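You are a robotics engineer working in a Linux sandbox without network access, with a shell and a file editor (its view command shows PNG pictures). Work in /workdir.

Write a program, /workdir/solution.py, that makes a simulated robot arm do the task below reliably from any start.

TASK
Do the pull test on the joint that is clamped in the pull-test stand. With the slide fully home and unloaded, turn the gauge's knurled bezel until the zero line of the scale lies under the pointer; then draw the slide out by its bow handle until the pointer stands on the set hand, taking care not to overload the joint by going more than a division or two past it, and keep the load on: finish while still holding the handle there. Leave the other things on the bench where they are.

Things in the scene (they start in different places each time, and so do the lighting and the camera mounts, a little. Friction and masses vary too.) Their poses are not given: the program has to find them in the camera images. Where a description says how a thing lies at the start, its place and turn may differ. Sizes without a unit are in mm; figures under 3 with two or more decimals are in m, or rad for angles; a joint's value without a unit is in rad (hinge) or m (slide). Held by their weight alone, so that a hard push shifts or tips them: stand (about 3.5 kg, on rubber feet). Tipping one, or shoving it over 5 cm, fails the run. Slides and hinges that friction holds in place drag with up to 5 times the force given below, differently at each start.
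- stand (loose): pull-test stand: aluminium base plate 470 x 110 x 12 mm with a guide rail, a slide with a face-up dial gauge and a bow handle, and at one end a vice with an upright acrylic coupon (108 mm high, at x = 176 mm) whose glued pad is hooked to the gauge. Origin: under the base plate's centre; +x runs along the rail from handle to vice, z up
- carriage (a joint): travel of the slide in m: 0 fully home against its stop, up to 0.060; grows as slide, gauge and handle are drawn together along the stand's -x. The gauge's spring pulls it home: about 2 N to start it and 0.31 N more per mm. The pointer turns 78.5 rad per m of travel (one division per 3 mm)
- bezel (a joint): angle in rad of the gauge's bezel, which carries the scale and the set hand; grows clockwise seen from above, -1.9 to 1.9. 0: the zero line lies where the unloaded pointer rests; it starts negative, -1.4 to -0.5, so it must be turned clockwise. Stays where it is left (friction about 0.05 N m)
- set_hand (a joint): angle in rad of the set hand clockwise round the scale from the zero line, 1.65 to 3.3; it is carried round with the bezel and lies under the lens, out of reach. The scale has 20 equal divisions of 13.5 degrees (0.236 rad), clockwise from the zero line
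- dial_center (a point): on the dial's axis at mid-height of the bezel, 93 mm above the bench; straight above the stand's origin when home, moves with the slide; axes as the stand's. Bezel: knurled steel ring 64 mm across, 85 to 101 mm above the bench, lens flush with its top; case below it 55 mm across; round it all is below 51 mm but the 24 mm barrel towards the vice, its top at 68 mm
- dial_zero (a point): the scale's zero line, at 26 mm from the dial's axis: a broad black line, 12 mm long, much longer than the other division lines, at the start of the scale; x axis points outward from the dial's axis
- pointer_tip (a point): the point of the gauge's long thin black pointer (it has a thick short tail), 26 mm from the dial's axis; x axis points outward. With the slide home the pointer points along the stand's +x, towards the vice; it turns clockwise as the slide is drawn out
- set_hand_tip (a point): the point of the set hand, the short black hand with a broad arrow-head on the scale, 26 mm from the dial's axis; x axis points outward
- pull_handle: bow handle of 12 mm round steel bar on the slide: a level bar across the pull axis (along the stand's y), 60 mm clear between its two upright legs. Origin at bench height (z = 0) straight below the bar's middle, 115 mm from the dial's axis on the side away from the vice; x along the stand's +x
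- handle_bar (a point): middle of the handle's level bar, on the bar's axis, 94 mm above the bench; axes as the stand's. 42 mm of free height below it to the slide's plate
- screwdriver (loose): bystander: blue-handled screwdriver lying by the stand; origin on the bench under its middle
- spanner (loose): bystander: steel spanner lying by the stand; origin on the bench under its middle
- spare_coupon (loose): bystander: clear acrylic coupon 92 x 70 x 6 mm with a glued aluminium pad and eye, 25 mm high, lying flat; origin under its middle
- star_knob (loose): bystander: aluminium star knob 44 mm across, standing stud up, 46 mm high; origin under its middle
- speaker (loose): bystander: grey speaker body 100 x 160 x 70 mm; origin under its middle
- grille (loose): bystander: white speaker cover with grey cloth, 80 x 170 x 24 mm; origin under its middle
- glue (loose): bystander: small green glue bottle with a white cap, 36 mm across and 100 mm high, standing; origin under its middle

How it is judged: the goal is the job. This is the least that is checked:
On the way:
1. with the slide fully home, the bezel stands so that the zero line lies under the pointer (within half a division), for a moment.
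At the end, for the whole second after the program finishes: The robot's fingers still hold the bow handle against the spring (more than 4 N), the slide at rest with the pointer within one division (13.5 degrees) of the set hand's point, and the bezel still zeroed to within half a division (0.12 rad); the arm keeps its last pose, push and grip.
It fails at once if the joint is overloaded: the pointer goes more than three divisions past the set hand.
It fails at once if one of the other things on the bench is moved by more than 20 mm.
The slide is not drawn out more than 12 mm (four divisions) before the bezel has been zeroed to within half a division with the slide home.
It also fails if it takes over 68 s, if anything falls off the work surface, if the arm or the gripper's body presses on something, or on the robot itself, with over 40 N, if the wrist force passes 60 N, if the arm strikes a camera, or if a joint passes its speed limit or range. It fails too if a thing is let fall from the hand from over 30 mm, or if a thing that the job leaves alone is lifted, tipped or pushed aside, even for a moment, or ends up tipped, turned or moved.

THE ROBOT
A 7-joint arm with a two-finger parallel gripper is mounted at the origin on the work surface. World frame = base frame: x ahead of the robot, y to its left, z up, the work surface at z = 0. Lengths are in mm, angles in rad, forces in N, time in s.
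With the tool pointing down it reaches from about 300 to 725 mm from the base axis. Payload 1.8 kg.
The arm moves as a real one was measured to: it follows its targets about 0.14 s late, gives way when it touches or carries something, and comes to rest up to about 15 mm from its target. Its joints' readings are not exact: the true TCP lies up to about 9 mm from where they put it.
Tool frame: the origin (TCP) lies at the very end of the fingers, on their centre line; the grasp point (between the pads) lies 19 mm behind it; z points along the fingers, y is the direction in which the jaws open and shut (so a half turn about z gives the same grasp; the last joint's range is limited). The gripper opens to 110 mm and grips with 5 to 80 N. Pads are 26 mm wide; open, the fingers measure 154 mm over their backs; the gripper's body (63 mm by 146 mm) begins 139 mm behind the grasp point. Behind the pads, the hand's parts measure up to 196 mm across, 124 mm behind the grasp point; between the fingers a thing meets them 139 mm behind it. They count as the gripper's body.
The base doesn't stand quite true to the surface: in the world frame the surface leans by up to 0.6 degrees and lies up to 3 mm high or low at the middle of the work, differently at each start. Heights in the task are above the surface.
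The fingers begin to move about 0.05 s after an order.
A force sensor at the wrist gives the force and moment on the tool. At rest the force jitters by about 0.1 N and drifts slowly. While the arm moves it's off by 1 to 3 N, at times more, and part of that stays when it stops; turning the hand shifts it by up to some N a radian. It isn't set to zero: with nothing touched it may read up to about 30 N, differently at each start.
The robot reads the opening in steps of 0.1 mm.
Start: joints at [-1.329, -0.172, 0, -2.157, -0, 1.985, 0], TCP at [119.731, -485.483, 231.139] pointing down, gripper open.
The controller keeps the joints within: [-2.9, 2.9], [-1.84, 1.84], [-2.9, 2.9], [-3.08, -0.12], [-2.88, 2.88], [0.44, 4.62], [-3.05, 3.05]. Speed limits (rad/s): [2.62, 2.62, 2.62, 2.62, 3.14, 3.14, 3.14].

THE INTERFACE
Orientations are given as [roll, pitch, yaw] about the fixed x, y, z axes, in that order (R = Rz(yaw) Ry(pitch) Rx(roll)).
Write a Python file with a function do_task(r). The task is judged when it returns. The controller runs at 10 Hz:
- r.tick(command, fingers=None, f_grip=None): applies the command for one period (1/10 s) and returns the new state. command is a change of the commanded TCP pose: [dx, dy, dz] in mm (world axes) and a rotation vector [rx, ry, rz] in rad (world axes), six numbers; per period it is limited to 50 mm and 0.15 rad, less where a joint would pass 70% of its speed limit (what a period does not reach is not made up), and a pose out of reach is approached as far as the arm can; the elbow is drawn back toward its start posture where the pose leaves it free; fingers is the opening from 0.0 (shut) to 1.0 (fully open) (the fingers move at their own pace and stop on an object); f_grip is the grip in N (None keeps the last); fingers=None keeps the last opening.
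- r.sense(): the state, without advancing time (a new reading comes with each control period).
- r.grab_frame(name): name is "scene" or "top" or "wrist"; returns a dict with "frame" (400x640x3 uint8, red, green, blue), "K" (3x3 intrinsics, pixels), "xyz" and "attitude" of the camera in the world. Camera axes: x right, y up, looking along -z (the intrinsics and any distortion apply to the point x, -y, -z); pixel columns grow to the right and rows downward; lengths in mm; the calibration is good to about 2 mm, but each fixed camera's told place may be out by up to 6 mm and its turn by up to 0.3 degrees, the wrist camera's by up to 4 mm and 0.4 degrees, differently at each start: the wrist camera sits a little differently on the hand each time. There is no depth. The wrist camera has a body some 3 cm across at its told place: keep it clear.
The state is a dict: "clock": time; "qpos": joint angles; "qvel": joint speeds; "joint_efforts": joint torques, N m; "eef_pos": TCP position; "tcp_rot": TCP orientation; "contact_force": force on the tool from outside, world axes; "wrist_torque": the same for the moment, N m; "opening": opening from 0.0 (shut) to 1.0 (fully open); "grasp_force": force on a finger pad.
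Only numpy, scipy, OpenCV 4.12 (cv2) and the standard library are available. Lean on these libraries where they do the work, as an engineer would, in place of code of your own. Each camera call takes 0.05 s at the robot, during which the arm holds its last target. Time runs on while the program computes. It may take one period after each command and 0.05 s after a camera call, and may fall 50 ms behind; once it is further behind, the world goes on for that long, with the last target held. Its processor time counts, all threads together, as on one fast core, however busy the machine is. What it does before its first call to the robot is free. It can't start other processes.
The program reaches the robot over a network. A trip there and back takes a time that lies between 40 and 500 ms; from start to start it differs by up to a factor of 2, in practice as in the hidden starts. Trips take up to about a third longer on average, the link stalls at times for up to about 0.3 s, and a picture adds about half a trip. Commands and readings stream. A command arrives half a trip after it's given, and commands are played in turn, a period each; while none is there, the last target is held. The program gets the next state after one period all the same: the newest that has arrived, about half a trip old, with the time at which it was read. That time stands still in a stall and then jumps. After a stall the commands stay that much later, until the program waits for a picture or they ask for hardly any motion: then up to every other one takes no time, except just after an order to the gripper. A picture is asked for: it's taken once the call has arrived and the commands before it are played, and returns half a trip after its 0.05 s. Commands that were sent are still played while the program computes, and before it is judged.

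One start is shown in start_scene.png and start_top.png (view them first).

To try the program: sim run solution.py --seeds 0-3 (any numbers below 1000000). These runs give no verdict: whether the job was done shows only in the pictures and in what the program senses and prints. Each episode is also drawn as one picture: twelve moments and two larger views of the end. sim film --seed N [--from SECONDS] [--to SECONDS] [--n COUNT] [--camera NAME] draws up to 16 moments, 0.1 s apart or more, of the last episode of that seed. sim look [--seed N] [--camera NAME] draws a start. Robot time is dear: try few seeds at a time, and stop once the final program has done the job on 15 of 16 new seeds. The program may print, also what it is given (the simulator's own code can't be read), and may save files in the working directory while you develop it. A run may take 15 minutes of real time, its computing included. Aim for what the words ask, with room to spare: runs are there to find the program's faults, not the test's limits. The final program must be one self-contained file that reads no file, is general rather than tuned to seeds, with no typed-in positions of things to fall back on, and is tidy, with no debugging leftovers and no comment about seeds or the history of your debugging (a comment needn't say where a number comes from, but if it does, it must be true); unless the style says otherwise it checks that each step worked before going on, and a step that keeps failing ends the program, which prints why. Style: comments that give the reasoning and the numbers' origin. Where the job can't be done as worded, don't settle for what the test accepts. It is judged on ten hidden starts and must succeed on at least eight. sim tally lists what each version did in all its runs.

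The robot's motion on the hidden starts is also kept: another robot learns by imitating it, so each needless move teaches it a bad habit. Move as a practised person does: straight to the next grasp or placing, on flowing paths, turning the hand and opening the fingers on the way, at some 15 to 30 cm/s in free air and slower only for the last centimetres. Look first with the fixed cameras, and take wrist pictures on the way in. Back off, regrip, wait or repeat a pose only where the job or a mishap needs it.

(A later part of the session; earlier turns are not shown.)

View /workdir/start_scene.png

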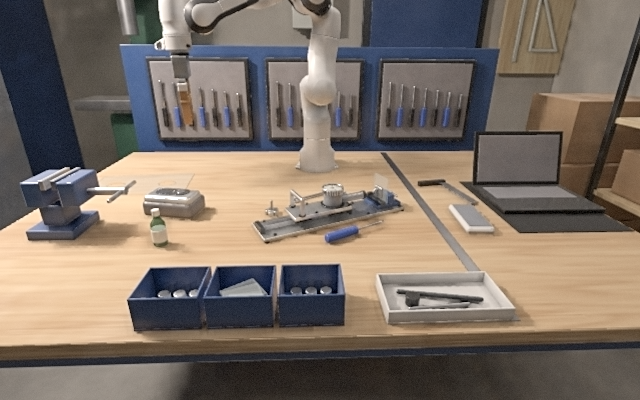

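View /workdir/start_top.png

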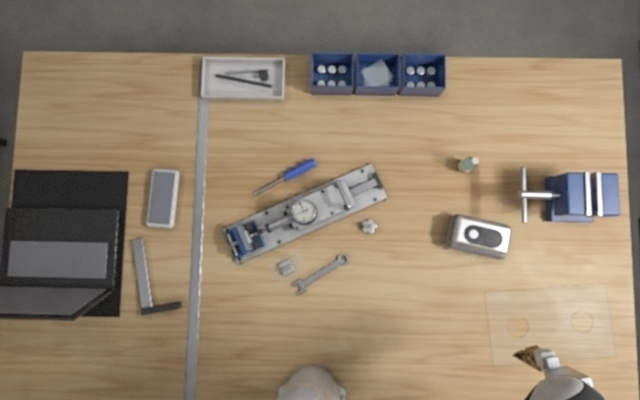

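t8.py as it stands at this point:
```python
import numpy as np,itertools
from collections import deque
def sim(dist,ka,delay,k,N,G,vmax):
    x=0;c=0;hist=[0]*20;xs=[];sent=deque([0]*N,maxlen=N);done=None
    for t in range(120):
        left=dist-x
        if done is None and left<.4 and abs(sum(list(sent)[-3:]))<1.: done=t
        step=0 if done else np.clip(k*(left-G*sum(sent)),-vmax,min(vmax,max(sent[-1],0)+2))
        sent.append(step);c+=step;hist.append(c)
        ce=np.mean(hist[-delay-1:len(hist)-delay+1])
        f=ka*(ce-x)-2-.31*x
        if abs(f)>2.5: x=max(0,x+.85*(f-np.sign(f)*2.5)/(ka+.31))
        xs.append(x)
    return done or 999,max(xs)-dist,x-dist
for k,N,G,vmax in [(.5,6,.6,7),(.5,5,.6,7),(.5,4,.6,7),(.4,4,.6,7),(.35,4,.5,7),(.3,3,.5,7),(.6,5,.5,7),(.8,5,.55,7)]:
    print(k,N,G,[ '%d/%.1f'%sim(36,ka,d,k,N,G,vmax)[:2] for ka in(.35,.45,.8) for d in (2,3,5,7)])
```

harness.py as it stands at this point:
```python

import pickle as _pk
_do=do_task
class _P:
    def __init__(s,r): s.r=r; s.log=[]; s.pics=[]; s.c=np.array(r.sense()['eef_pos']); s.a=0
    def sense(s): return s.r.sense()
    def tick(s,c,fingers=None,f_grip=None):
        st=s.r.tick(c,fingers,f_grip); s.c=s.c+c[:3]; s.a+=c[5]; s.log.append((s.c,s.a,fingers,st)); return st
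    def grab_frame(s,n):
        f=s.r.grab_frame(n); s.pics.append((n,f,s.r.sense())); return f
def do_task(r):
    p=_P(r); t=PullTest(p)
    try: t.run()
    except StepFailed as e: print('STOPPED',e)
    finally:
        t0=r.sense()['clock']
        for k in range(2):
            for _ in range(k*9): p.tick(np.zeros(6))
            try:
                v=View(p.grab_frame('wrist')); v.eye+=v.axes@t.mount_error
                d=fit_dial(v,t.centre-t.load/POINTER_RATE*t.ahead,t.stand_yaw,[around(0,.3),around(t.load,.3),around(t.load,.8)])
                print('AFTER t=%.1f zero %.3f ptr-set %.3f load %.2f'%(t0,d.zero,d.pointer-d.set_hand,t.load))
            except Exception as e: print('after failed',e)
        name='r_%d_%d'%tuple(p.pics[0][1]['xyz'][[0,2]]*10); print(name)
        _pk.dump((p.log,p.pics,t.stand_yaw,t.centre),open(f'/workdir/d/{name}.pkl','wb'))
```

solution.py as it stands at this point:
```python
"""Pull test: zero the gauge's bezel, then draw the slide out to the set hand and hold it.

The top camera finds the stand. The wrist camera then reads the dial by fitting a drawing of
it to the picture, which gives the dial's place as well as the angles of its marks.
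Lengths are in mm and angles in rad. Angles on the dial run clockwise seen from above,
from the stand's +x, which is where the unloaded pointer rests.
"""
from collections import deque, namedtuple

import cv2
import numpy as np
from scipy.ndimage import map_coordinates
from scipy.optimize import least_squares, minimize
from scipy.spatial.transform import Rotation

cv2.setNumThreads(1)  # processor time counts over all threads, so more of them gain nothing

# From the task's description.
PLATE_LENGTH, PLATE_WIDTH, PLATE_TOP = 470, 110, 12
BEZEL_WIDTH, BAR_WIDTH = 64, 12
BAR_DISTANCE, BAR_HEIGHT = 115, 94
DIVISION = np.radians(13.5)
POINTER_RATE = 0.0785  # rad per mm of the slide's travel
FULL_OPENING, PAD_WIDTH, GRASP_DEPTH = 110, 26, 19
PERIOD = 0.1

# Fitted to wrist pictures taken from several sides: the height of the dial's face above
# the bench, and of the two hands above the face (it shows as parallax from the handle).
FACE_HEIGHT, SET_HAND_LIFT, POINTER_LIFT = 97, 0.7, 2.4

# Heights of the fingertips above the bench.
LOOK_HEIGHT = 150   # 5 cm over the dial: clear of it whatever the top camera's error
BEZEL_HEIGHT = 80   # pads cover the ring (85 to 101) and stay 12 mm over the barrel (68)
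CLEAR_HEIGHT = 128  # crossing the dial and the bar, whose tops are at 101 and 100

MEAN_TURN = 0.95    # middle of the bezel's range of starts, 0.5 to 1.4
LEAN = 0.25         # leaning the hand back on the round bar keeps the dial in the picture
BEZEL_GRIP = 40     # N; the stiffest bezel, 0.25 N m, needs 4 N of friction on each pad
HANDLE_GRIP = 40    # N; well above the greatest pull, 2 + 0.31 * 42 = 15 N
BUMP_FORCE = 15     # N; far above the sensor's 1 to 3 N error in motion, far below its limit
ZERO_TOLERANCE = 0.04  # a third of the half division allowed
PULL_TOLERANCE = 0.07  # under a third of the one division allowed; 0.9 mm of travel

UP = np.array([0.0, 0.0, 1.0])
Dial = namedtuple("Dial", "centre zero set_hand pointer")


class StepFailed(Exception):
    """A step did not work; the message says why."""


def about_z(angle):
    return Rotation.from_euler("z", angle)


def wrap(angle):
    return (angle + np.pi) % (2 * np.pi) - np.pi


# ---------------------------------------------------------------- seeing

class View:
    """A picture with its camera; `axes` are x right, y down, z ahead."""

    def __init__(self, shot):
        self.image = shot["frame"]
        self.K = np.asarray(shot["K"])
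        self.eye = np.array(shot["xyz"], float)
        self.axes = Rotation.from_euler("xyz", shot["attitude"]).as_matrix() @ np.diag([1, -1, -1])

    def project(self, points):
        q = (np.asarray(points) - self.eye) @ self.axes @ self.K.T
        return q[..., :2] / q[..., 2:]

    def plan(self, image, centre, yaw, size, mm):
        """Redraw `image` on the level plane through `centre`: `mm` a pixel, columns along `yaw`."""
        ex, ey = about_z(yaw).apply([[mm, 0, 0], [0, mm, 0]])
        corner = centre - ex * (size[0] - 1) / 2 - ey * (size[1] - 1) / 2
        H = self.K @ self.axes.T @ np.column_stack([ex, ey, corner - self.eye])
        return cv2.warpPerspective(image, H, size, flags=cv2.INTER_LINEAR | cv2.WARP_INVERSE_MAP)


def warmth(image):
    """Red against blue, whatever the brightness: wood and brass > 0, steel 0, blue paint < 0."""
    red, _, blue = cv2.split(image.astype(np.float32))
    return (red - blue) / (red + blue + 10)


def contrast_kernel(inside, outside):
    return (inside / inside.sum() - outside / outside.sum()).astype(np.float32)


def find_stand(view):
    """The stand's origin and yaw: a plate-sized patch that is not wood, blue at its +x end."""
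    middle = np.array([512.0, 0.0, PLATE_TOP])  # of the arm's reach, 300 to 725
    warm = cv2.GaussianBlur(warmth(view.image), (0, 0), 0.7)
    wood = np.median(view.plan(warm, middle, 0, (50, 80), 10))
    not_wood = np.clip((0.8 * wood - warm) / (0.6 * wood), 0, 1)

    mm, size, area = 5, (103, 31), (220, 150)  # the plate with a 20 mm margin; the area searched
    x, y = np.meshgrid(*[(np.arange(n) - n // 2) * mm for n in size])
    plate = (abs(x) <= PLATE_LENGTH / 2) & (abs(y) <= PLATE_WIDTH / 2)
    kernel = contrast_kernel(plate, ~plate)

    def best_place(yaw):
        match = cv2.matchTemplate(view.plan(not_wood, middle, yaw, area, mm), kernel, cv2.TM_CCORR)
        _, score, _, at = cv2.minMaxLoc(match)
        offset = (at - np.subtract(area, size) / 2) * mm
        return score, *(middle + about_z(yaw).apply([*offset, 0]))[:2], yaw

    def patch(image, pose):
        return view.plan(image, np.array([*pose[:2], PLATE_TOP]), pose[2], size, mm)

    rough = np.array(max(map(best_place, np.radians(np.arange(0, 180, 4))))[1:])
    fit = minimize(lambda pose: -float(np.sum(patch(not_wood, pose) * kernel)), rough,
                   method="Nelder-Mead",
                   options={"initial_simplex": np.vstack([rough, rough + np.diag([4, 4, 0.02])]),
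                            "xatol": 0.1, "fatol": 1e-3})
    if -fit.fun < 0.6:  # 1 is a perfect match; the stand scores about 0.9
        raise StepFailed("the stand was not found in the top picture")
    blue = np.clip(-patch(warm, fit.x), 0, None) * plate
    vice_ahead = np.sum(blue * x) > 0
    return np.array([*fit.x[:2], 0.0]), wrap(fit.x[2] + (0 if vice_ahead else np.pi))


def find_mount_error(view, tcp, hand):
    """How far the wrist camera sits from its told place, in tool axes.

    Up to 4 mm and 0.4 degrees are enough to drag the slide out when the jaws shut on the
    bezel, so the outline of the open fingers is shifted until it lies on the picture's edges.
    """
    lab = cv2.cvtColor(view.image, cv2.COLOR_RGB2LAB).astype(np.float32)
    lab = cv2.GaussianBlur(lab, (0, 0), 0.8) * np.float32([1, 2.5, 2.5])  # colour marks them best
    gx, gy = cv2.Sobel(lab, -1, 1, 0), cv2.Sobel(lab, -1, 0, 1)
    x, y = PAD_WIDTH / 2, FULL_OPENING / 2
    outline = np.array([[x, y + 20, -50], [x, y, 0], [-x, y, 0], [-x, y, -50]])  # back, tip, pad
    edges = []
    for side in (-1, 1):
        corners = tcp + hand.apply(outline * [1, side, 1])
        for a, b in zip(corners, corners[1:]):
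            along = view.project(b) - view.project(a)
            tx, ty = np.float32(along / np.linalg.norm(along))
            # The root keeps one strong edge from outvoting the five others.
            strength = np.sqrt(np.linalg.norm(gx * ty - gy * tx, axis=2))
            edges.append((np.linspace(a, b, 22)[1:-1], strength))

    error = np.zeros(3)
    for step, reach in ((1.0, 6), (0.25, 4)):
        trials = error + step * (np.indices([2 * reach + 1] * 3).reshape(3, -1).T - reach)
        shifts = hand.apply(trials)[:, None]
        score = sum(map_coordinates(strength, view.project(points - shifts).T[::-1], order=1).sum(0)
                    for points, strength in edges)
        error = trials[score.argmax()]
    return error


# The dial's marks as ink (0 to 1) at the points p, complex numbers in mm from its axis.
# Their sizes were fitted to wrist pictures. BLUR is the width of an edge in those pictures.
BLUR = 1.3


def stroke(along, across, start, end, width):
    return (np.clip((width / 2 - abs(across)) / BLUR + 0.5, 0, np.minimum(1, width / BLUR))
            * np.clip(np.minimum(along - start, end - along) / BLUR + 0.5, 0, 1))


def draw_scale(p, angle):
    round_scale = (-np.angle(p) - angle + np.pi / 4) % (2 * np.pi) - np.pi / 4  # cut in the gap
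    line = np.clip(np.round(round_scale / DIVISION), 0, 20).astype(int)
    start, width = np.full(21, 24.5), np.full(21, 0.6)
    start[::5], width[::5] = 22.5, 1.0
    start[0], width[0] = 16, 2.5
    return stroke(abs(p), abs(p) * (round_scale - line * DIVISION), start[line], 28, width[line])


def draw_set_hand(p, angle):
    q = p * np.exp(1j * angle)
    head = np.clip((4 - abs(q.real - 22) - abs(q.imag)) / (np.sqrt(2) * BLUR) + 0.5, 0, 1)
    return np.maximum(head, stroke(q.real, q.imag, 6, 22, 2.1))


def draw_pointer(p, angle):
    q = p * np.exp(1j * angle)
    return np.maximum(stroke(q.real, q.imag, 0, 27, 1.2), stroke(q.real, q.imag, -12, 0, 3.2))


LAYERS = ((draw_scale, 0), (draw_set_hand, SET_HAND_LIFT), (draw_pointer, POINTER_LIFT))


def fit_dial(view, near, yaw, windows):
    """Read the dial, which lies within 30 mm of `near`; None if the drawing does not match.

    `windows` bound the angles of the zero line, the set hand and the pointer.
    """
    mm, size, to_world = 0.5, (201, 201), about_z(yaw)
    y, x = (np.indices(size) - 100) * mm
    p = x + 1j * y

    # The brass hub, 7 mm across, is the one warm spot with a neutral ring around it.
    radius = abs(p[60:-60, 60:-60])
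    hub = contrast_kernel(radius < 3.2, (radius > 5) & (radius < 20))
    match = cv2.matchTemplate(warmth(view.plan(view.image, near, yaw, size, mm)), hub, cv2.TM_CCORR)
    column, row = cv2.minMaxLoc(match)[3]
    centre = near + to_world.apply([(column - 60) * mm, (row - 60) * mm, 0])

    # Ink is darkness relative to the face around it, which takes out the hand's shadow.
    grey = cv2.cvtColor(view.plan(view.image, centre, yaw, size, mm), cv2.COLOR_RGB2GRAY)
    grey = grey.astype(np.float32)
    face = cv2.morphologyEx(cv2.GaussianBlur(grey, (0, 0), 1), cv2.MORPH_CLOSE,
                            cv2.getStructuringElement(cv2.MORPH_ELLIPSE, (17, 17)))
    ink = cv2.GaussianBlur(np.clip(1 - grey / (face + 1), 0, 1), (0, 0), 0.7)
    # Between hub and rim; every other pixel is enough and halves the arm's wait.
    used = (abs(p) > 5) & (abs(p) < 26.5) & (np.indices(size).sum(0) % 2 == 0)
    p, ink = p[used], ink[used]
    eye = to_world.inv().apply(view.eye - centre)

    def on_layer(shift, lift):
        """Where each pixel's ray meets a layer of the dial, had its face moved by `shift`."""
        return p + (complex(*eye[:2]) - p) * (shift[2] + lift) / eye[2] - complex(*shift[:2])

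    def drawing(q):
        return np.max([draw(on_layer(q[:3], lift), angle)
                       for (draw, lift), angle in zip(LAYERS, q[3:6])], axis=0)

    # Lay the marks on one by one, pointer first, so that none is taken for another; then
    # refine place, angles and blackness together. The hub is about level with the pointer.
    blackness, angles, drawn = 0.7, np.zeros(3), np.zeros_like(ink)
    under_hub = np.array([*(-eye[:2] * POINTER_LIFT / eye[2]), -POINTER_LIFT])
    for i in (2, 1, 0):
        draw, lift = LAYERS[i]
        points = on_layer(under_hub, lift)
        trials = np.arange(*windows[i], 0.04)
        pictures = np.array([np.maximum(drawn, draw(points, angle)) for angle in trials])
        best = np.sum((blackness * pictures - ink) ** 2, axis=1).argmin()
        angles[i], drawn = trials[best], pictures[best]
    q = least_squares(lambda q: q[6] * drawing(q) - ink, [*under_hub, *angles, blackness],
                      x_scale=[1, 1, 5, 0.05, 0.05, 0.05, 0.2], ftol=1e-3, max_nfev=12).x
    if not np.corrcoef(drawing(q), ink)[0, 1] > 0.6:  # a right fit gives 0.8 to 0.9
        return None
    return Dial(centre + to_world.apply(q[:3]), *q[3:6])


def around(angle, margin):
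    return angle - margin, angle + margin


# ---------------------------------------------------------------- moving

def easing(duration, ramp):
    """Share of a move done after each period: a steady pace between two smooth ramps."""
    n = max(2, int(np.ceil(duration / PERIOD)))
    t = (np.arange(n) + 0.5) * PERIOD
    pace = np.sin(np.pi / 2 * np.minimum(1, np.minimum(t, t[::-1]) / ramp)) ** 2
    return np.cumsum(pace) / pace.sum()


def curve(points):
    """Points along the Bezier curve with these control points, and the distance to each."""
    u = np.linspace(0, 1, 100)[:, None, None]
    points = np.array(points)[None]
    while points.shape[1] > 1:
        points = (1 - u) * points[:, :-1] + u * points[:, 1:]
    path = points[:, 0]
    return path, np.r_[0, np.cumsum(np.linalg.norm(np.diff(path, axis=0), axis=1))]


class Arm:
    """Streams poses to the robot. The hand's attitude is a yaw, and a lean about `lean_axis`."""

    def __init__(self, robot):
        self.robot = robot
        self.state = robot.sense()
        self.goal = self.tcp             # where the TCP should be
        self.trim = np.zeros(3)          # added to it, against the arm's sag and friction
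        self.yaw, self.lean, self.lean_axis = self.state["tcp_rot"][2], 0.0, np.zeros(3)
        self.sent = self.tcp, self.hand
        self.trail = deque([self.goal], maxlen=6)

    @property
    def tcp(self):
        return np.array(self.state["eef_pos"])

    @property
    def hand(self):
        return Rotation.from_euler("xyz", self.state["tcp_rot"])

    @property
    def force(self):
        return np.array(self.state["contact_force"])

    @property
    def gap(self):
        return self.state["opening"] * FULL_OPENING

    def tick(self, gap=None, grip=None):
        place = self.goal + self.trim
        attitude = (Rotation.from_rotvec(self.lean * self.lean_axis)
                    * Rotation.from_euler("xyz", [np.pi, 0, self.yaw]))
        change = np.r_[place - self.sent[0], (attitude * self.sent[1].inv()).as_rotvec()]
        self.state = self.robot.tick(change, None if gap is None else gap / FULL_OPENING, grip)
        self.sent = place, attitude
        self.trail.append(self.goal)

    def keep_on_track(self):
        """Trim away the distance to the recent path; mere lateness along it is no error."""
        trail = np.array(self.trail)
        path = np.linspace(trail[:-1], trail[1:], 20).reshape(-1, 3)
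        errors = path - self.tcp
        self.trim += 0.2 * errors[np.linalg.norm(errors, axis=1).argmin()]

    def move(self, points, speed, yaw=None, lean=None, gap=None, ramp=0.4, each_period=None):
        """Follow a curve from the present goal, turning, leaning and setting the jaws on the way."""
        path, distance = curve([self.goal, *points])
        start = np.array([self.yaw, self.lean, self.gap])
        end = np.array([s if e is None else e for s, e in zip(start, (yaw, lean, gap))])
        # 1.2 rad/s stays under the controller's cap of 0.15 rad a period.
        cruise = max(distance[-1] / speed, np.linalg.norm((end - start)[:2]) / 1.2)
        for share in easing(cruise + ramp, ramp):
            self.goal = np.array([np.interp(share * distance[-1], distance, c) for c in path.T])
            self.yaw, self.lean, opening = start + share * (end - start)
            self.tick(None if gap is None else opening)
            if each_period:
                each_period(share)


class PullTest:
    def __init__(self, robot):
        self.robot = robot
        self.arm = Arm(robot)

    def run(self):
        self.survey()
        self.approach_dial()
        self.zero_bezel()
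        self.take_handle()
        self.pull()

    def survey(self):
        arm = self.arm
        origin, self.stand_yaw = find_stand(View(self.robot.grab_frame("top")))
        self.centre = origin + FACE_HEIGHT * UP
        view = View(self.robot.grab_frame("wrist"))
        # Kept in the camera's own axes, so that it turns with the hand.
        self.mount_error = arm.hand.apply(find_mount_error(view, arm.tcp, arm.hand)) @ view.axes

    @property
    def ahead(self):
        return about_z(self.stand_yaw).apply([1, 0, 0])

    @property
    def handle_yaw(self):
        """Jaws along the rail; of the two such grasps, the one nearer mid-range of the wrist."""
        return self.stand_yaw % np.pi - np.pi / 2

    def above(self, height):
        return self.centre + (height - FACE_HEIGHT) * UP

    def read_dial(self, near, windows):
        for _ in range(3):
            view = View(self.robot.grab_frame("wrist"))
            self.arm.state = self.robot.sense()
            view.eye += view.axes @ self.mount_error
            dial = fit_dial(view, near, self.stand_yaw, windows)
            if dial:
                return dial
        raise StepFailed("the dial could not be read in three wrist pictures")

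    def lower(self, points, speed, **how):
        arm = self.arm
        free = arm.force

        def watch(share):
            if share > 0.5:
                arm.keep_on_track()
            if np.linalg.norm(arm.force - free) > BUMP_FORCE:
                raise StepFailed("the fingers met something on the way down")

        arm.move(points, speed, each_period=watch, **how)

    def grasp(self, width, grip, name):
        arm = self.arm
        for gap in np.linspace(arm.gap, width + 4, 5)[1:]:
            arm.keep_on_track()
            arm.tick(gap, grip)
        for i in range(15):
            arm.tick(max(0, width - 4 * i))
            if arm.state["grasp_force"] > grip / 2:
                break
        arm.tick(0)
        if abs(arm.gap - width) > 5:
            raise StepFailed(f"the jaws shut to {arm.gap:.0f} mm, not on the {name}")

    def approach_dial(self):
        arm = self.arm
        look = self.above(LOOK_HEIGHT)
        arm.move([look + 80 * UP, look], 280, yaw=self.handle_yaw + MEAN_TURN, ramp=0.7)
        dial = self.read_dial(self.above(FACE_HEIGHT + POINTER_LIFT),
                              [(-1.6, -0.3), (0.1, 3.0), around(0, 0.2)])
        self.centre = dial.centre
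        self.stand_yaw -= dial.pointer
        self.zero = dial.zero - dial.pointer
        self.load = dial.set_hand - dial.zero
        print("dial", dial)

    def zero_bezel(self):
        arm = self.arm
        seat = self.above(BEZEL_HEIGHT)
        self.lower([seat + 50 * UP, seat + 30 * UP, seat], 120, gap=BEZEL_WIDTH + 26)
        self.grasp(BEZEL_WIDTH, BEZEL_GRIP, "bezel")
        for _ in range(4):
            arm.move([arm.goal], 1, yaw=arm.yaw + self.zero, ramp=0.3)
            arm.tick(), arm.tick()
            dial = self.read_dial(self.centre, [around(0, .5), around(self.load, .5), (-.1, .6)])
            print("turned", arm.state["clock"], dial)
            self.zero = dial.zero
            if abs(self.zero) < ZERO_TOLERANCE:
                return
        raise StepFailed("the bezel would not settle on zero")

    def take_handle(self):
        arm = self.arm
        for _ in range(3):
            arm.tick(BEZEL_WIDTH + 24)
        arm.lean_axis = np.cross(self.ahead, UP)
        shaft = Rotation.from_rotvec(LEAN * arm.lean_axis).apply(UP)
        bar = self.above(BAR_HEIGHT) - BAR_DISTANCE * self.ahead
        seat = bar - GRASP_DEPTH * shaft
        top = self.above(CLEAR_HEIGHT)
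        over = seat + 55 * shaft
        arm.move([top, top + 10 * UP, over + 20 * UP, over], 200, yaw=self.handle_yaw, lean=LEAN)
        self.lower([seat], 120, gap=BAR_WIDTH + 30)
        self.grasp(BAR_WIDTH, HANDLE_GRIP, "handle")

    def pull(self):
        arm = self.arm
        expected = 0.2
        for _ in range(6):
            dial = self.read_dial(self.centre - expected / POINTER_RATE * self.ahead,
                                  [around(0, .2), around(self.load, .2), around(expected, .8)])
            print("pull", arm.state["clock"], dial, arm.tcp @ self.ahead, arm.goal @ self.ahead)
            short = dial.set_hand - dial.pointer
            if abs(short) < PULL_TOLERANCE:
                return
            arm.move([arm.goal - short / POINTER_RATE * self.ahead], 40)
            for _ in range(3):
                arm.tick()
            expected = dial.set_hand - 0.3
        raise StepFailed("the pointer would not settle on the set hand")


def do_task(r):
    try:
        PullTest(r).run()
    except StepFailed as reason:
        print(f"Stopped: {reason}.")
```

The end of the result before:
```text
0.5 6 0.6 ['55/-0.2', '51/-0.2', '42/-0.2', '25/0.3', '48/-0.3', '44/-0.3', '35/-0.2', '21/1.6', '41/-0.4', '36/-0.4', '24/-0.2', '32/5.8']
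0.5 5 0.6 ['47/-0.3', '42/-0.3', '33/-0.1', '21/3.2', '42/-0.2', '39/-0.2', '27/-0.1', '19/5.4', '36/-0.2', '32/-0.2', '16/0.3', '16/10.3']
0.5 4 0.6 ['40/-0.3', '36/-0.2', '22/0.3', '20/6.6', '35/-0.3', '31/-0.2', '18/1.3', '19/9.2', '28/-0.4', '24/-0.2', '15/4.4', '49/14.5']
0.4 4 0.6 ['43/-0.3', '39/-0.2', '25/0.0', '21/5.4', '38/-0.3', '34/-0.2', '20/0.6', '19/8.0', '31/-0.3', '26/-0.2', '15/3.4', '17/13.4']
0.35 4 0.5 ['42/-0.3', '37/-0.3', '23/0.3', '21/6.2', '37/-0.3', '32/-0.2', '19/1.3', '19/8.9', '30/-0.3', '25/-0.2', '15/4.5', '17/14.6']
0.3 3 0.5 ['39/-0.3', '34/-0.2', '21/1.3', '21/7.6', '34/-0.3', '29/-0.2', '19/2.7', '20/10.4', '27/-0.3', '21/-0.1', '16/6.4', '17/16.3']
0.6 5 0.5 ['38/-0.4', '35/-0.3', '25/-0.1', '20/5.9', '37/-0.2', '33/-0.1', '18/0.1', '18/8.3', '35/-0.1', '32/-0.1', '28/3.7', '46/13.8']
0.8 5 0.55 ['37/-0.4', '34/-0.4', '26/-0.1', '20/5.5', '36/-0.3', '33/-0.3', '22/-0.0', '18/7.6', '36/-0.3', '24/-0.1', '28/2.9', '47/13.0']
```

```bash
cd /workdir; cat > t8.py <<'E'
import numpy as np,itertools
from collections import deque
def sim(dist,ka,delay,k,N,G,vmax,fl):
    x=0;c=0;hist=[0]*20;xs=[];sent=deque([0]*N,maxlen=N);done=None
    for t in range(120):
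        left=dist-x
        if done is None and left<1.: done=t
        step=0 if done else np.clip(k*(left-G*sum(sent)),fl,min(vmax,max(sent[-1],0)+2))
        sent.append(step);c+=step;hist.append(c)
        ce=np.mean(hist[-delay-1:len(hist)-delay+1])
        f=ka*(ce-x)-2-.31*x
        if abs(f)>2.5: x=max(0,x+.85*(f-np.sign(f)*2.5)/(ka+.31))
        xs.append(x)
    return done or 999,max(xs)-dist,x-dist
for a in [(.5,6,.6,6,.5),(.5,5,.6,6,.5),(.4,5,.6,6,.6),(.4,6,.6,6,.6),(.5,6,.55,6,.6)]:
    print(a,[ '%d/%.1f'%sim(36,ka,d,*a)[:2] for ka in(.35,.45,.8) for d in (2,3,5,7)])
E
python3 t8.py
```

```text
(0.5, 6, 0.6, 6, 0.5) ['39/-0.4', '37/-0.2', '34/0.4', '25/1.2', '34/-0.5', '32/-0.2', '29/0.5', '21/2.4', '27/-0.4', '25/0.3', '23/0.8', '17/6.3']
(0.5, 5, 0.6, 6, 0.5) ['35/-0.5', '34/-0.0', '29/0.5', '22/3.3', '32/-0.3', '30/0.0', '24/0.5', '20/5.3', '25/-0.3', '23/0.1', '16/1.4', '17/9.6']
(0.4, 5, 0.6, 6, 0.6) ['36/-0.4', '35/0.1', '30/0.6', '23/2.8', '32/-0.4', '31/0.2', '26/0.9', '20/4.5', '26/-0.1', '24/0.2', '18/1.5', '17/8.8']
(0.4, 6, 0.6, 6, 0.6) ['40/-0.2', '38/-0.0', '35/0.7', '27/1.3', '35/-0.3', '34/0.3', '30/0.7', '22/2.1', '28/-0.2', '26/0.2', '24/1.2', '18/5.9']
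(0.5, 6, 0.55, 6, 0.6) ['36/-0.4', '35/0.1', '31/0.6', '23/1.9', '32/-0.2', '31/0.1', '27/0.8', '20/3.4', '26/0.1', '23/0.4', '19/1.1', '17/8.0']
```

```bash
cd /workdir; cat > edit.py <<'E'
s=open('solution.py').read()
a=s.index('    def drawing(q):'); b=s.index('def around(')
s=s[:a]+'''    def marks(q):
        return np.array([draw(on_layer(q[:3], lift), angle)
                         for (draw, lift), angle in zip(LAYERS, q[3:6])])

    # Lay the marks on one by one, the unmistakable set hand first, so that no two claim the
    # same ink; then refine place, angles and blackness together. The hub was found on the
    # pointer's level, so the face starts that much further along the same ray.
    blackness, angles, drawn = 0.7, np.zeros(3), np.zeros_like(ink)
    under_hub = -eye * POINTER_LIFT / eye[2]
    for i in (1, 2, 0):
        draw, lift = LAYERS[i]
        points = on_layer(under_hub, lift)
        trials = np.arange(*windows[i], 0.04)
        pictures = np.array([np.maximum(drawn, draw(points, angle)) for angle in trials])
        best = np.sum((blackness * pictures - ink) ** 2, axis=1).argmin()
        angles[i], drawn = trials[best], pictures[best]
    q = least_squares(lambda q: q[6] * marks(q).max(0) - ink, [*under_hub, *angles, blackness],
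                      x_scale=[1, 1, 5, 0.05, 0.05, 0.05, 0.2], ftol=1e-3, max_nfev=12).x

    # Each mark must lie on ink of its own: one hand fitted on top of the other would
    # otherwise pass for a pointer that has reached the set hand.
    fitted = marks(q)
    for i, mark in enumerate(fitted):
        own = (mark > 0.5) & (np.delete(fitted, i, axis=0).max(0) < 0.2)
        if not own.any() or ink[own].mean() < 0.3:
            return None
    if np.corrcoef(fitted.max(0), ink)[0, 1] < 0.6:  # a right fit gives 0.8 to 0.9
        return None
    return Dial(centre + to_world.apply(q[:3]), *q[3:6])


'''+s[b:]
a=s.index('class PullTest:')
s=s[:a].rstrip()+'''

    def wait(self, periods, gap=None):
        for _ in range(periods):
            self.tick(gap)

    def lower(self, points, speed, gap):
        """Come down round a thing, trimming the aim on the way and feeling for a bump."""
        free = self.force

        def watch(share):
            if share > 0.5:  # before that the arm still swings from the move before
                self.keep_on_track()
            if np.linalg.norm(self.force - free) > BUMP_FORCE:
                raise StepFailed("the fingers met something on the way down")

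        self.move(points, speed, gap=gap, each_period=watch)

    def grasp(self, width, grip, name):
        """Shut the jaws, gently at the last, so that the soft arm centres itself on the thing."""
        for gap in np.linspace(self.gap, width + 4, 5)[1:]:
            self.keep_on_track()
            self.tick(gap, grip)
        for i in range(15):
            self.tick(max(0, width - 4 * i))
            if self.state["grasp_force"] > grip / 2:
                break
        self.tick(0)
        self.check_grasp(width, grip, name)

    def check_grasp(self, width, grip, name):
        # At 40 N the fingers flex, and the opening reads about 3.5 mm under the thing's width.
        if not (width - 7 < self.gap < width + 3 and self.state["grasp_force"] > grip / 2):
            raise StepFailed(f"the {name} is not in the jaws (opening {self.gap:.0f} mm)")

    def draw(self, direction, distance):
        """Move the TCP itself by `distance` against the gauge's spring, without overshoot.

        The arm gives about 1 mm for each 0.45 N, so against 0.31 N/mm only 0.6 of a command
        becomes travel, and it shows some periods late. The pace is therefore set by the
        travel still missing less what the last commands will yet bring, and ends in a creep.
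        """
        start = self.tcp
        under_way = deque([0.0], maxlen=LAG_PERIODS)
        for _ in range(70):  # twice what the longest pull takes
            missing = distance - (self.tcp - start) @ direction
            if missing < min(1.0, distance / 2):  # the lag brings the rest
                return
            step = np.clip(0.5 * (missing - 0.6 * sum(under_way)), 0.5, min(6, under_way[-1] + 2))
            under_way.append(step)
            self.goal = self.goal + step * direction
            clock = self.state["clock"]
            self.tick()
            while self.state["clock"] == clock:  # the link has stalled: do not pull blind
                self.tick()
            if sum_up > 3 * distance + 25:
                break
        raise StepFailed("the slide does not follow the pull")


# ---------------------------------------------------------------- the job

class PullTest:
    def __init__(self, robot):
        self.robot = robot
        self.arm = arm = Arm(robot)
        origin, self.stand_yaw = find_stand(View(robot.grab_frame("top")))
        self.centre = origin + FACE_HEIGHT * UP  # of the dial's face, with the slide home
        view = View(robot.grab_frame("wrist"))
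        # Kept in the camera's own axes, so that it turns with the hand.
        self.mount_error = arm.hand.apply(find_mount_error(view, arm.tcp, arm.hand)) @ view.axes
        self.load = None  # the set hand's angle from the zero line, once it has been read

    def run(self):
        for tries_left in reversed(range(TRIES)):
            try:
                zero = self.look_from_above()
                if abs(zero) > ZERO_TOLERANCE:
                    self.zero_bezel(zero)
                dial = self.take_handle()
                break
            except StepFailed as reason:
                self.let_go()
                if not tries_left:
                    raise
                print(f"Trying again: {reason}.")
        dial = self.pull(dial)
        print(f"Holding at {(dial.pointer - dial.zero) / DIVISION:.1f} divisions, set hand at "
              f"{self.load / DIVISION:.1f}, zero off by {dial.zero / DIVISION:+.2f}.")

    @property
    def ahead(self):
        """The stand's +x, from the handle towards the vice."""
        return about_z(self.stand_yaw).apply([1, 0, 0])

    @property
    def handle_yaw(self):
        """Jaws along the rail; of the two such grasps, the one nearer the wrist's mid-range."""
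        return self.stand_yaw % np.pi - np.pi / 2

    def above(self, height):
        """On the dial's axis. Going by the dial as seen takes out the arm's and bench's errors."""
        return self.centre + (height - FACE_HEIGHT) * UP

    def read_dial(self, travel=0.0):
        """Read the dial, expected `travel` from home. The marks are sought wherever they can be."""
        set_hand = (0.1, 3.7)
        for _ in range(TRIES):
            view = View(self.robot.grab_frame("wrist"))
            self.arm.state = self.robot.sense()
            view.eye += view.axes @ self.mount_error
            near = self.above(FACE_HEIGHT + POINTER_LIFT) - travel * self.ahead
            dial = fit_dial(view, near, self.stand_yaw, [(-1.6, 0.5), set_hand, (-0.2, 4.2)])
            if dial:
                return dial
        raise StepFailed("the dial could not be read in the wrist pictures")

    def look_from_above(self):
        """Swing in over the dial, turned ready for the bezel; returns the zero line's angle."""
        look = self.above(LOOK_HEIGHT)
        height = max(self.arm.goal[2] - look[2], 0)  # stay high over the other things
        self.arm.move([look + height * UP, look], 280, yaw=self.handle_yaw + MEAN_TURN, lean=0,
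                      gap=FULL_OPENING, ramp=0.7)
        dial = self.read_dial()
        if abs(dial.pointer) > DIVISION / 2:
            raise StepFailed("the pointer is not at rest along the stand, so the slide is not home")
        self.centre = dial.centre
        self.stand_yaw -= dial.pointer  # the resting pointer shows the rail's direction
        self.load = dial.set_hand - dial.zero
        return dial.zero - dial.pointer

    def zero_bezel(self, zero):
        arm = self.arm
        # Aiming 2 mm towards the vice presses the slide lightly on its stop during the turn.
        seat = self.above(BEZEL_HEIGHT) + 2 * self.ahead
        arm.lower([seat + 50 * UP, seat + 30 * UP, seat], 120, gap=BEZEL_WIDTH + 26)
        arm.grasp(BEZEL_WIDTH, BEZEL_GRIP, "bezel")
        sense = 0
        for _ in range(TRIES + 1):
            # Lost motion is taken up on the first turn, and again after a change of direction.
            slack = LOST_TURN * np.sign(zero) * (np.sign(zero) != sense)
            sense = np.sign(zero)
            arm.move([arm.goal], 1, yaw=arm.yaw + zero + slack, ramp=0.3)
            arm.wait(2)
            dial = self.read_dial()
            print("turned", arm.state["clock"], dial)
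            zero = dial.zero
            if abs(zero) < ZERO_TOLERANCE:
                return
        raise StepFailed("the bezel would not settle on zero")

    def take_handle(self):
        """Let go of the bezel, hop over to the bar and grip it; returns the dial as it then is."""
        arm = self.arm
        arm.wait(2, gap=BEZEL_WIDTH + 36)
        arm.lean_axis = np.cross(self.ahead, UP)
        shaft = Rotation.from_rotvec(LEAN * arm.lean_axis).apply(UP)  # from the tips to the wrist
        seat = self.above(BAR_HEIGHT) - BAR_DISTANCE * self.ahead - GRASP_DEPTH * shaft
        clear, over = self.above(CLEAR_HEIGHT), seat + 55 * shaft
        # The doubled point keeps the first 25 mm upright, until the tips are out of the bezel.
        arm.move([clear, clear, clear + 10 * UP, over + 20 * UP, over], 200,
                 yaw=self.handle_yaw, lean=LEAN)
        arm.lower([seat], 120, gap=BAR_WIDTH + 30)
        arm.grasp(BAR_WIDTH, HANDLE_GRIP, "handle")
        dial = self.read_dial()
        print("handle", arm.state["clock"], dial)
        if abs(dial.zero) > 2 * ZERO_TOLERANCE:
            raise StepFailed("the bezel has not stayed on zero")
        return dial

    def let_go(self):
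        """After a mishap: open the jaws and rise straight up, clear of the stand."""
        arm = self.arm
        arm.wait(3, gap=min(FULL_OPENING, arm.gap + 30))
        arm.move([np.r_[arm.goal[:2], self.above(LOOK_HEIGHT)[2]]], 150)

    def pull(self, dial):
        """Draw the slide by what the dial says is missing, then check on the dial."""
        arm = self.arm
        home = arm.tcp @ self.ahead + dial.pointer / POINTER_RATE
        for _ in range(TRIES + 1):
            missing = (dial.zero + self.load - dial.pointer) / POINTER_RATE
            arm.draw(-np.sign(missing) * self.ahead, abs(missing))
            arm.wait(2)
            travel = home - arm.tcp @ self.ahead
            dial = self.read_dial(travel)
            print("pull", arm.state["clock"], dial, travel * POINTER_RATE)
            arm.check_grasp(BAR_WIDTH, HANDLE_GRIP, "handle")
            if abs(dial.pointer - travel * POINTER_RATE) > 3 * DIVISION:
                raise StepFailed("the pointer does not follow the hand: something is slipping")
            if abs(dial.zero + self.load - dial.pointer) < PULL_TOLERANCE:
                return dial
        raise StepFailed("the pointer would not settle on the set hand")


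def do_task(r):
    try:
        PullTest(r).run()
    except StepFailed as reason:
        print(f"Stopped: {reason}.")
'''
s=s.replace('''        start = self.tcp
        under_way = deque([0.0], maxlen=LAG_PERIODS)
        for _ in range(70):  # twice what the longest pull takes
''','''        start, first_goal = self.tcp, self.goal
        under_way = deque([0.0], maxlen=LAG_PERIODS)
        # Half as much again as the command that this should take, friction included.
        while (self.goal - first_goal) @ direction < 2.5 * distance + 20:
''').replace('''            if sum_up > 3 * distance + 25:
                break
''','')
s=s.replace('''def around(angle, margin):
    return angle - margin, angle + margin


''','')
s=s.replace('def fit_dial(view, near, yaw, windows):','def fit_dial(view, near, yaw):').replace('''does not match.

    `windows` bound the angles of the zero line, the set hand and the pointer.
    """''','''does not match."""''')
s=s.replace('''LAYERS = ((draw_scale, 0), (draw_set_hand, SET_HAND_LIFT), (draw_pointer, POINTER_LIFT))
''','''LAYERS = ((draw_scale, 0), (draw_set_hand, SET_HAND_LIFT), (draw_pointer, POINTER_LIFT))
# Every angle that each can have during the job, with a margin.
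RANGES = ((-1.6, 0.5), (0.1, 3.7), (-0.2, 4.2))
''').replace('windows[i]','RANGES[i]').replace(', [(-1.6, 0.5), set_hand, (-0.2, 4.2)])',')').replace('        set_hand = (0.1, 3.7)\n','').replace(' The marks are sought wherever they can be.','')
s=s.replace('''0.9 mm of travel
''','''0.9 mm of travel
LOST_TURN = 0.045   # by which the bezel was seen to fall short of the commanded turn
LAG_PERIODS = 6     # about twice the measured delay from a command to its reading
TRIES = 3
''').replace('maxlen=6','maxlen=LAG_PERIODS').replace('self.trim += 0.2 *','self.trim += 0.15 *')
open('solution.py','w').write(s)
h=open('harness.py').read().replace(',[around(0,.3),around(t.load,.3),around(t.load,.8)]','')
open('harness.py','w').write(h)
E
python3 edit.py; cat > t9.py <<'E'
import pickle,time,glob,numpy as np,solution as S
np.set_printoptions(precision=2,suppress=True)
src=open('solution.py').read().replace("        if not own.any()","        print('   own',own.sum(),round(float(ink[own].mean()),2),end='')\n        if not own.any()").replace("    if np.corrcoef","    print('  cc %.2f'%np.corrcoef(fitted.max(0), ink)[0, 1],end=' ')\n    if np.corrcoef")
S={};exec(src,S)
import sys
for f in sys.argv[1:]:
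    d=pickle.load(open(f,'rb'))
    if 'p1' in f: xy,yaw,log,pics=d;c=np.r_[xy,99]
    else: log,pics,yaw,c=d
    ah=np.array([np.cos(yaw),np.sin(yaw),0])
    for _,fr,s in pics[2:]:
        tr=max(0,(c-s['eef_pos'])@ah-111)
        t=time.process_time();r=S['fit_dial'](S['View'](fr),c-tr*ah,yaw);print(r and (r[0],np.round(r[1:],3).tolist()),'%.2f'%(time.process_time()-t))
E
python3 t9.py d/r_*.pkl d/p1*
```

```text
   own 80 0.53   own 116 0.52   own 88 0.53  cc 0.87 (array([616.37, -29.16, 100.99]), [-0.857, 1.995, -0.001]) 0.10
   own 41 0.48   own 117 0.6   own 71 0.57  cc 0.94 (array([614.64, -26.57, 101.5 ]), [-0.053, 2.796, -0.0]) 0.12
   own 59 0.53   own 114 0.6   own 87 0.51  cc 0.93 (array([614.6 , -26.28, 101.59]), [0.018, 2.87, -0.005]) 0.13
   own 53 0.19None 0.11
   own 66 0.49   own 130 0.54   own 116 0.26None 0.13
   own 69 0.49   own 131 0.54   own 113 0.26None 0.13
   own 70 0.48   own 130 0.54   own 113 0.26None 0.12
   own 73 0.5   own 108 0.55   own 112 0.48  cc 0.84 (array([566.55, -89.78, 101.94]), [-1.315, 1.048, 0.003]) 0.11
   own 74 0.5   own 107 0.56   own 110 0.48  cc 0.85 (array([566.67, -89.7 , 102.08]), [-1.312, 1.045, 0.002]) 0.13
   own 73 0.53   own 110 0.57   own 114 0.52  cc 0.85 (array([566.66, -89.7 , 101.75]), [-1.314, 1.045, 0.003]) 0.10
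   own 72 0.53   own 110 0.57   own 107 0.54  cc 0.83 (array([566.67, -89.67, 101.63]), [-1.315, 1.045, 0.004]) 0.10
   own 74 0.56   own 107 0.6   own 86 0.59  cc 0.83 (array([566.67, -89.63, 101.47]), [-1.314, 1.042, 0.0]) 0.13
   own 75 0.53   own 108 0.6   own 85 0.55  cc 0.94 (array([565.82, -89.34, 101.03]), [-1.317, 1.039, -0.002]) 0.11
   own 76 0.48   own 109 0.54   own 111 0.45  cc 0.95 (array([566.35, -92.96, 103.34]), [-1.343, 1.053, -0.003]) 0.14
   own 81 0.43   own 116 0.53   own 85 0.5  cc 0.82 (array([565.96, -91.17, 101.73]), [-1.399, 1.102, -0.005]) 0.14
   own 76 0.53   own 114 0.52   own 98 0.52  cc 0.89 (array([616.34, -29.02, 100.66]), [-0.863, 1.989, -0.01]) 0.13
   own 77 0.53   own 115 0.53   own 107 0.52  cc 0.89 (array([616.44, -29.03, 101.44]), [-0.865, 1.992, -0.008]) 0.12
   own 80 0.55   own 114 0.54   own 91 0.55  cc 0.89 (array([616.22, -28.91, 100.8 ]), [-0.862, 1.987, -0.008]) 0.11
   own 77 0.57   own 116 0.53   own 114 0.52  cc 0.90 (array([616.25, -28.79, 101.59]), [-0.863, 1.99, -0.006]) 0.12
   own 77 0.55   own 117 0.56   own 93 0.58  cc 0.89 (array([615.82, -28.76, 100.59]), [-0.862, 1.985, -0.007]) 0.14
   own 82 0.55   own 117 0.58   own 96 0.53  cc 0.92 (array([614.33, -25.8 , 100.62]), [-0.865, 1.986, -0.006]) 0.11
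   own 86 0.5   own 117 0.55   own 87 0.5  cc 0.93 (array([614.8 , -30.31, 102.9 ]), [-0.868, 1.993, -0.006]) 0.14
   own 83 0.53   own 115 0.57   own 107 0.51  cc 0.93 (array([614.61, -30.98, 102.99]), [-0.869, 1.994, -0.002]) 0.15
```

```bash
cd /workdir; python3 - <<'E'
s=open('solution.py').read()
s=s.replace('''The hub was found on the
    # pointer's level, so the face starts that much further along the same ray.''','''The hub, by which the
    # picture was centred, sits on the pointer.''').replace("under_hub = -eye * POINTER_LIFT / eye[2]","under_hub = np.array([0, 0, -POINTER_LIFT])")
open('solution.py','w').write(s)
E
python3 t9.py d/r_*.pkl d/p1*
cat > t10.py <<'E'
# repaint a real oblique picture's dial with arbitrary angles and read it
import pickle,numpy as np,cv2,solution as S
log,pics,yaw,c=pickle.load(open('d/r_4099_12486.pkl','rb'))
rng=np.random.default_rng(0);bad=0;E=[]
for k in range(240):
    fr=pics[(5,3,2)[k%3]][1]; v=S.View(fr); d=S.fit_dial(v,c,yaw)
    load=rng.uniform(1.65,3.3) if k%2 else rng.uniform(2.95,3.3)
    if k%3==2: z=rng.uniform(-1.4,-.5);pt=0
    elif k%3==1: z=rng.uniform(-.2,.2);pt=rng.uniform(0,.15)
    else: z=rng.uniform(-.04,.04);pt=rng.choice([0,load+z+rng.normal(0,.1),rng.uniform(0,load)])
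    uv=np.dstack([*np.meshgrid(np.arange(640),np.arange(400)),np.ones((400,640))])@np.linalg.inv(v.K).T@v.axes.T
    def P(h):
        X=v.eye+uv*((d.centre[2]+h-v.eye[2])/uv[...,2:])-d.centre
        return (X[...,0]+1j*X[...,1])*np.exp(-1j*yaw)
    M=np.max([f(P(h),a) for (f,h),a in zip(S.LAYERS,(z,z+load,pt))],0)
    m=(abs(P(0))<27)&(abs(P(2.4))>3.8)
    im=v.img=v.image.copy(); im[m]=np.clip((150*(1-.7*M[m]))[:,None]+rng.normal(0,4,(m.sum(),3)),0,255)
    v.image=im
    r=S.fit_dial(v,c+rng.uniform(-1,1,3)*[12,12,7],yaw)
    if r is None: print('none',k%3,z,load,pt);continue
    e=np.array(r[1:])-[z,z+load,pt];E.append(e)
    if abs(e).max()>.03: print(k%3,z,load,pt,e)
print(np.std(E,0),np.abs(E).max(0))
E
python3 t10.py
```

```text
   own 80 0.53   own 116 0.52   own 88 0.53  cc 0.87 (array([616.36, -29.17, 100.96]), [-0.857, 1.995, -0.001]) 0.08
   own 41 0.48   own 117 0.6   own 71 0.57  cc 0.94 (array([614.64, -26.57, 101.52]), [-0.053, 2.797, -0.0]) 0.10
   own 59 0.53   own 114 0.6   own 88 0.51  cc 0.93 (array([614.62, -26.3 , 101.62]), [0.017, 2.869, -0.006]) 0.11
   own 53 0.57   own 108 0.58   own 88 0.53  cc 0.88 (array([614.71, -30.96, 103.12]), [0.017, 2.878, -0.004]) 0.10
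   own 83 0.53   own 115 0.58   own 102 0.51  cc 0.90 (array([609.23, -46.37, 103.11]), [0.016, 2.883, 1.193]) 0.09
   own 82 0.54   own 114 0.58   own 102 0.52  cc 0.90 (array([609.23, -46.03, 102.8 ]), [0.017, 2.883, 1.194]) 0.09
   own 82 0.52   own 114 0.58   own 100 0.51  cc 0.90 (array([609.24, -45.81, 102.6 ]), [0.016, 2.884, 1.191]) 0.09
   own 72 0.5   own 108 0.55   own 112 0.48  cc 0.84 (array([566.52, -89.81, 101.58]), [-1.316, 1.049, 0.002]) 0.09
   own 72 0.51   own 108 0.56   own 109 0.48  cc 0.85 (array([566.62, -89.69, 101.84]), [-1.315, 1.048, 0.002]) 0.09
   own 72 0.53   own 109 0.58   own 114 0.52  cc 0.85 (array([566.61, -89.74, 101.32]), [-1.316, 1.046, 0.002]) 0.09
   own 73 0.53   own 108 0.57   own 114 0.53  cc 0.83 (array([566.6 , -89.71, 101.05]), [-1.318, 1.047, 0.003]) 0.09
   own 73 0.56   own 108 0.6   own 86 0.59  cc 0.83 (array([566.64, -89.62, 101.42]), [-1.315, 1.044, -0.003]) 0.09
   own 75 0.53   own 108 0.6   own 85 0.55  cc 0.94 (array([565.81, -89.34, 101.02]), [-1.317, 1.039, -0.002]) 0.09
   own 75 0.5   own 106 0.55   own 106 0.46  cc 0.96 (array([566.27, -92.99, 102.96]), [-1.325, 1.034, -0.004]) 0.10
   own 74 0.52   own 112 0.56   own 94 0.5  cc 0.92 (array([566.6 , -93.73, 103.03]), [-1.327, 1.031, -0.003]) 0.10
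   own 75 0.53   own 115 0.52   own 98 0.52  cc 0.89 (array([616.35, -28.98, 100.63]), [-0.864, 1.992, -0.011]) 0.10
   own 78 0.53   own 115 0.53   own 107 0.52  cc 0.89 (array([616.47, -28.99, 101.49]), [-0.867, 1.995, -0.008]) 0.11
   own 80 0.55   own 115 0.54   own 92 0.55  cc 0.89 (array([616.26, -28.87, 100.86]), [-0.864, 1.99, -0.007]) 0.11
   own 77 0.57   own 116 0.53   own 114 0.52  cc 0.90 (array([616.26, -28.78, 101.63]), [-0.864, 1.99, -0.006]) 0.10
   own 77 0.55   own 116 0.56   own 93 0.58  cc 0.89 (array([615.8 , -28.76, 100.51]), [-0.863, 1.986, -0.007]) 0.11
   own 81 0.56   own 117 0.58   own 96 0.53  cc 0.92 (array([614.35, -25.79, 100.62]), [-0.865, 1.987, -0.007]) 0.09
   own 85 0.5   own 118 0.55   own 86 0.5  cc 0.93 (array([614.76, -30.37, 102.92]), [-0.865, 1.99, -0.005]) 0.11
   own 83 0.53   own 116 0.57   own 114 0.5  cc 0.93 (array([614.59, -30.68, 102.67]), [-0.866, 1.992, -0.002]) 0.10
0 -0.03631096426755032 3.2202638073487355 3.1327373882846365 [-1.28463785e-03  3.72142322e-03 -3.14930122e+00]
0 -0.0015880791407427708 3.2285113970187695 3.1136935225948603 [ 2.31611770e-03 -6.59929710e-03 -3.11094885e+00]
0 -0.014538560620970743 3.213980023894997 3.1926835105636013 [-2.26644633e-04  6.43214010e-03 -3.15750896e+00]
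0 -0.00815559131191506 3.2670692032329613 3.2088464526690563 [ 3.46322329e-04 -5.22699581e-04 -3.16693382e+00]
0 0.003139556382958035 3.093481240071578 3.101033768760517 [ 4.58583533e-04  2.00899518e-02 -3.11661368e+00]
[0.00087604 0.00193539 0.44853557] [0.00370709 0.02008995 3.16693382]
```

```bash
cd /workdir; python3 - <<'E'
s=open('solution.py').read()
s=s.replace("for i in (1, 2, 0):","for i in (1, 0, 2):").replace('''the unmistakable set hand first, so that no two claim the
    # same ink; then refine place, angles and blackness together. The hub, by which the
    # picture was centred, sits on the pointer.''','''from the boldest to the thinnest, so that no two claim
    # the same ink; then refine place, angles and blackness together. The hub, by which the
    # picture was centred, sits on the pointer.''')
open('solution.py','w').write(s)
E
python3 t10.py;python3 t9.py d/r_*.pkl d/p1* | cut -c 50-; cat solution.py harness.py > dev.py; sim run dev.py --seeds 2-5
```

```text
[0.00097147 0.00148068 0.00215623] [0.00588726 0.00726166 0.0157121 ]
.87 (array([616.36, -29.17, 100.96]), [-0.857, 1.995, -0.001]) 0.08
94 (array([614.64, -26.57, 101.52]), [-0.053, 2.797, -0.0]) 0.10
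93 (array([614.62, -26.3 , 101.62]), [0.017, 2.869, -0.006]) 0.11
.88 (array([614.71, -31.13, 103.3 ]), [0.017, 2.878, -0.006]) 0.10
0.90 (array([609.23, -46.37, 103.11]), [0.016, 2.883, 1.193]) 0.10
0.90 (array([609.23, -46.03, 102.8 ]), [0.017, 2.883, 1.194]) 0.10
0.90 (array([609.24, -45.81, 102.6 ]), [0.016, 2.884, 1.191]) 0.11
.84 (array([566.52, -89.81, 101.58]), [-1.316, 1.049, 0.002]) 0.11
0.85 (array([566.62, -89.69, 101.84]), [-1.315, 1.048, 0.002]) 0.10
0.85 (array([566.61, -89.74, 101.32]), [-1.316, 1.046, 0.002]) 0.10
0.83 (array([566.6 , -89.71, 101.05]), [-1.318, 1.047, 0.003]) 0.10
83 (array([566.64, -89.62, 101.42]), [-1.315, 1.044, -0.003]) 0.11
94 (array([565.81, -89.34, 101.02]), [-1.317, 1.039, -0.002]) 0.10
.96 (array([566.27, -92.99, 102.96]), [-1.325, 1.034, -0.004]) 0.10
92 (array([566.6 , -93.73, 103.03]), [-1.327, 1.031, -0.003]) 0.11
.89 (array([616.35, -28.98, 100.63]), [-0.864, 1.992, -0.011]) 0.11
0.89 (array([616.47, -28.99, 101.49]), [-0.867, 1.995, -0.008]) 0.11
.89 (array([616.26, -28.87, 100.86]), [-0.864, 1.99, -0.007]) 0.11
0.90 (array([616.26, -28.78, 101.63]), [-0.864, 1.99, -0.006]) 0.11
.89 (array([615.8 , -28.76, 100.51]), [-0.863, 1.986, -0.007]) 0.11
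.92 (array([614.35, -25.79, 100.62]), [-0.865, 1.987, -0.007]) 0.10
3 (array([614.76, -30.37, 102.92]), [-0.865, 1.99, -0.005]) 0.10
.93 (array([614.59, -30.68, 102.67]), [-0.866, 1.992, -0.002]) 0.10
seed 2: ran (17.96 s, 0.28 s of it while the program computed)
  peaks (forces smoothed over 0.04 s; joint_speed as a share of its limit): {'wrist_N': 13.81, 'joint_speed': 0.34}
  printed:
    turned 7.6333 Dial(centre=array([617.69795724, -25.66018056, 100.54584341]), zero=np.float64(-0.007839193878066754), set_hand=np.float64(2.8472418313123002), pointer=np.float64(-0.010066991410512208))
    handle 11.2 Dial(centre=array([617.93691214, -31.35386212, 103.34466912]), zero=np.float64(0.00913317321971927), set_hand=np.float64(2.8709968666295427), pointer=np.float64(-0.00775129164122268))
    pull 15.2333 Dial(centre=array([604.85407071, -65.54258872, 102.40875563]), zero=np.float64(0.009470263391073805), set_hand=np.float64(2.8657011375196504), pointer=np.float64(2.7992658521039644)) 2.8288452544957154
    Holding at 11.8 divisions, set hand at 12.1, zero off by +0.04.
    AFTER t=15.2 zero 0.010 ptr-set -0.067 load 2.85
    AFTER t=15.2 zero 0.010 ptr-set -0.067 load 2.85
    r_4099_12486
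seed 3: ran (17.81 s, 0.27 s of it while the program computed)
  peaks (forces smoothed over 0.04 s; joint_speed as a share of its limit): {'wrist_N': 11.52, 'joint_speed': 0.35}
  printed:
    turned 7.1333 Dial(centre=array([565.4970811 , -88.35180656,  96.88933527]), zero=np.float64(0.004435145059837969), set_hand=np.float64(2.364865467525816), pointer=np.float64(-0.0048371937150670655))
    handle 10.625 Dial(centre=array([566.14835997, -91.29395726,  98.6414915 ]), zero=np.float64(0.005372554902537088), set_hand=np.float64(2.388229706897748), pointer=np.float64(-0.009575437745195791))
    pull 15.1833 Dial(centre=array([ 568.81723453, -123.25246931,   99.61266359]), zero=np.float64(0.006409904418337829), set_hand=np.float64(2.3744502779134464), pointer=np.float64(2.3282019668178133)) 2.321440355152158
    Holding at 9.9 divisions, set hand at 10.0, zero off by +0.03.
    AFTER t=15.2 zero 0.007 ptr-set -0.047 load 2.36
    AFTER t=15.2 zero 0.007 ptr-set -0.045 load 2.36
    r_4138_12446
seed 4: ran (17.21 s, 0.38 s of it while the program computed)
  peaks (forces smoothed over 0.04 s; joint_speed as a share of its limit): {'wrist_N': 11.56, 'joint_speed': 0.34}
  printed:
    turned 7.2917 Dial(centre=array([593.97527571, -43.84976238, 103.01530485]), zero=np.float64(-0.012296666296292464), set_hand=np.float64(2.264907995194945), pointer=np.float64(-0.0048710584125985345))
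    handle 10.825 Dial(centre=array([593.48014892, -48.22265106, 105.78532346]), zero=np.float64(0.007552786220062905), set_hand=np.float64(2.284077192179688), pointer=np.float64(-0.0025172702623872333))
    pull 14.5167 Dial(centre=array([582.73087011, -75.20677438, 105.21438979]), zero=np.float64(0.007725217867848749), set_hand=np.float64(2.2753518662148386), pointer=np.float64(2.23045828711365)) 2.262311266262781
    Holding at 9.4 divisions, set hand at 9.7, zero off by +0.03.
    AFTER t=14.6 zero 0.007 ptr-set -0.047 load 2.28
    AFTER t=14.6 zero 0.007 ptr-set -0.046 load 2.28
    r_4107_12471
seed 5: ran (18.44 s, 0.5 s of it while the program computed)
  peaks (forces smoothed over 0.04 s; joint_speed as a share of its limit): {'wrist_N': 11.14, 'joint_speed': 0.38}
  printed:
    turned 8.2833 Dial(centre=array([500.49683515, 119.46449981, 100.36570784]), zero=np.float64(0.02165528264023351), set_hand=np.float64(2.310386407814227), pointer=np.float64(0.0013543524247347978))
    handle 12.075 Dial(centre=array([501.49774509, 114.73856245, 102.25989887]), zero=np.float64(0.023606934883052804), set_hand=np.float64(2.329899414444495), pointer=np.float64(-0.011541384106601374))
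    pull 15.6167 Dial(centre=array([495.94929319,  83.92928942, 103.36878813]), zero=np.float64(0.02988933089465155), set_hand=np.float64(2.318369478138223), pointer=np.float64(2.2629347017665533)) 2.2741423748336125
    Holding at 9.5 divisions, set hand at 9.7, zero off by +0.13.
    AFTER t=15.7 zero 0.027 ptr-set -0.057 load 2.28
    AFTER t=15.7 zero 0.027 ptr-set -0.056 load 2.28
    r_4128_12313
seed 2 drawn, picture: /workdir/pics/film_9_2.png
seed 3 drawn, picture: /workdir/pics/film_9_3.png
seed 4 drawn, picture: /workdir/pics/film_9_4.png
seed 5 drawn, picture: /workdir/pics/film_9_5.png
4 run
```

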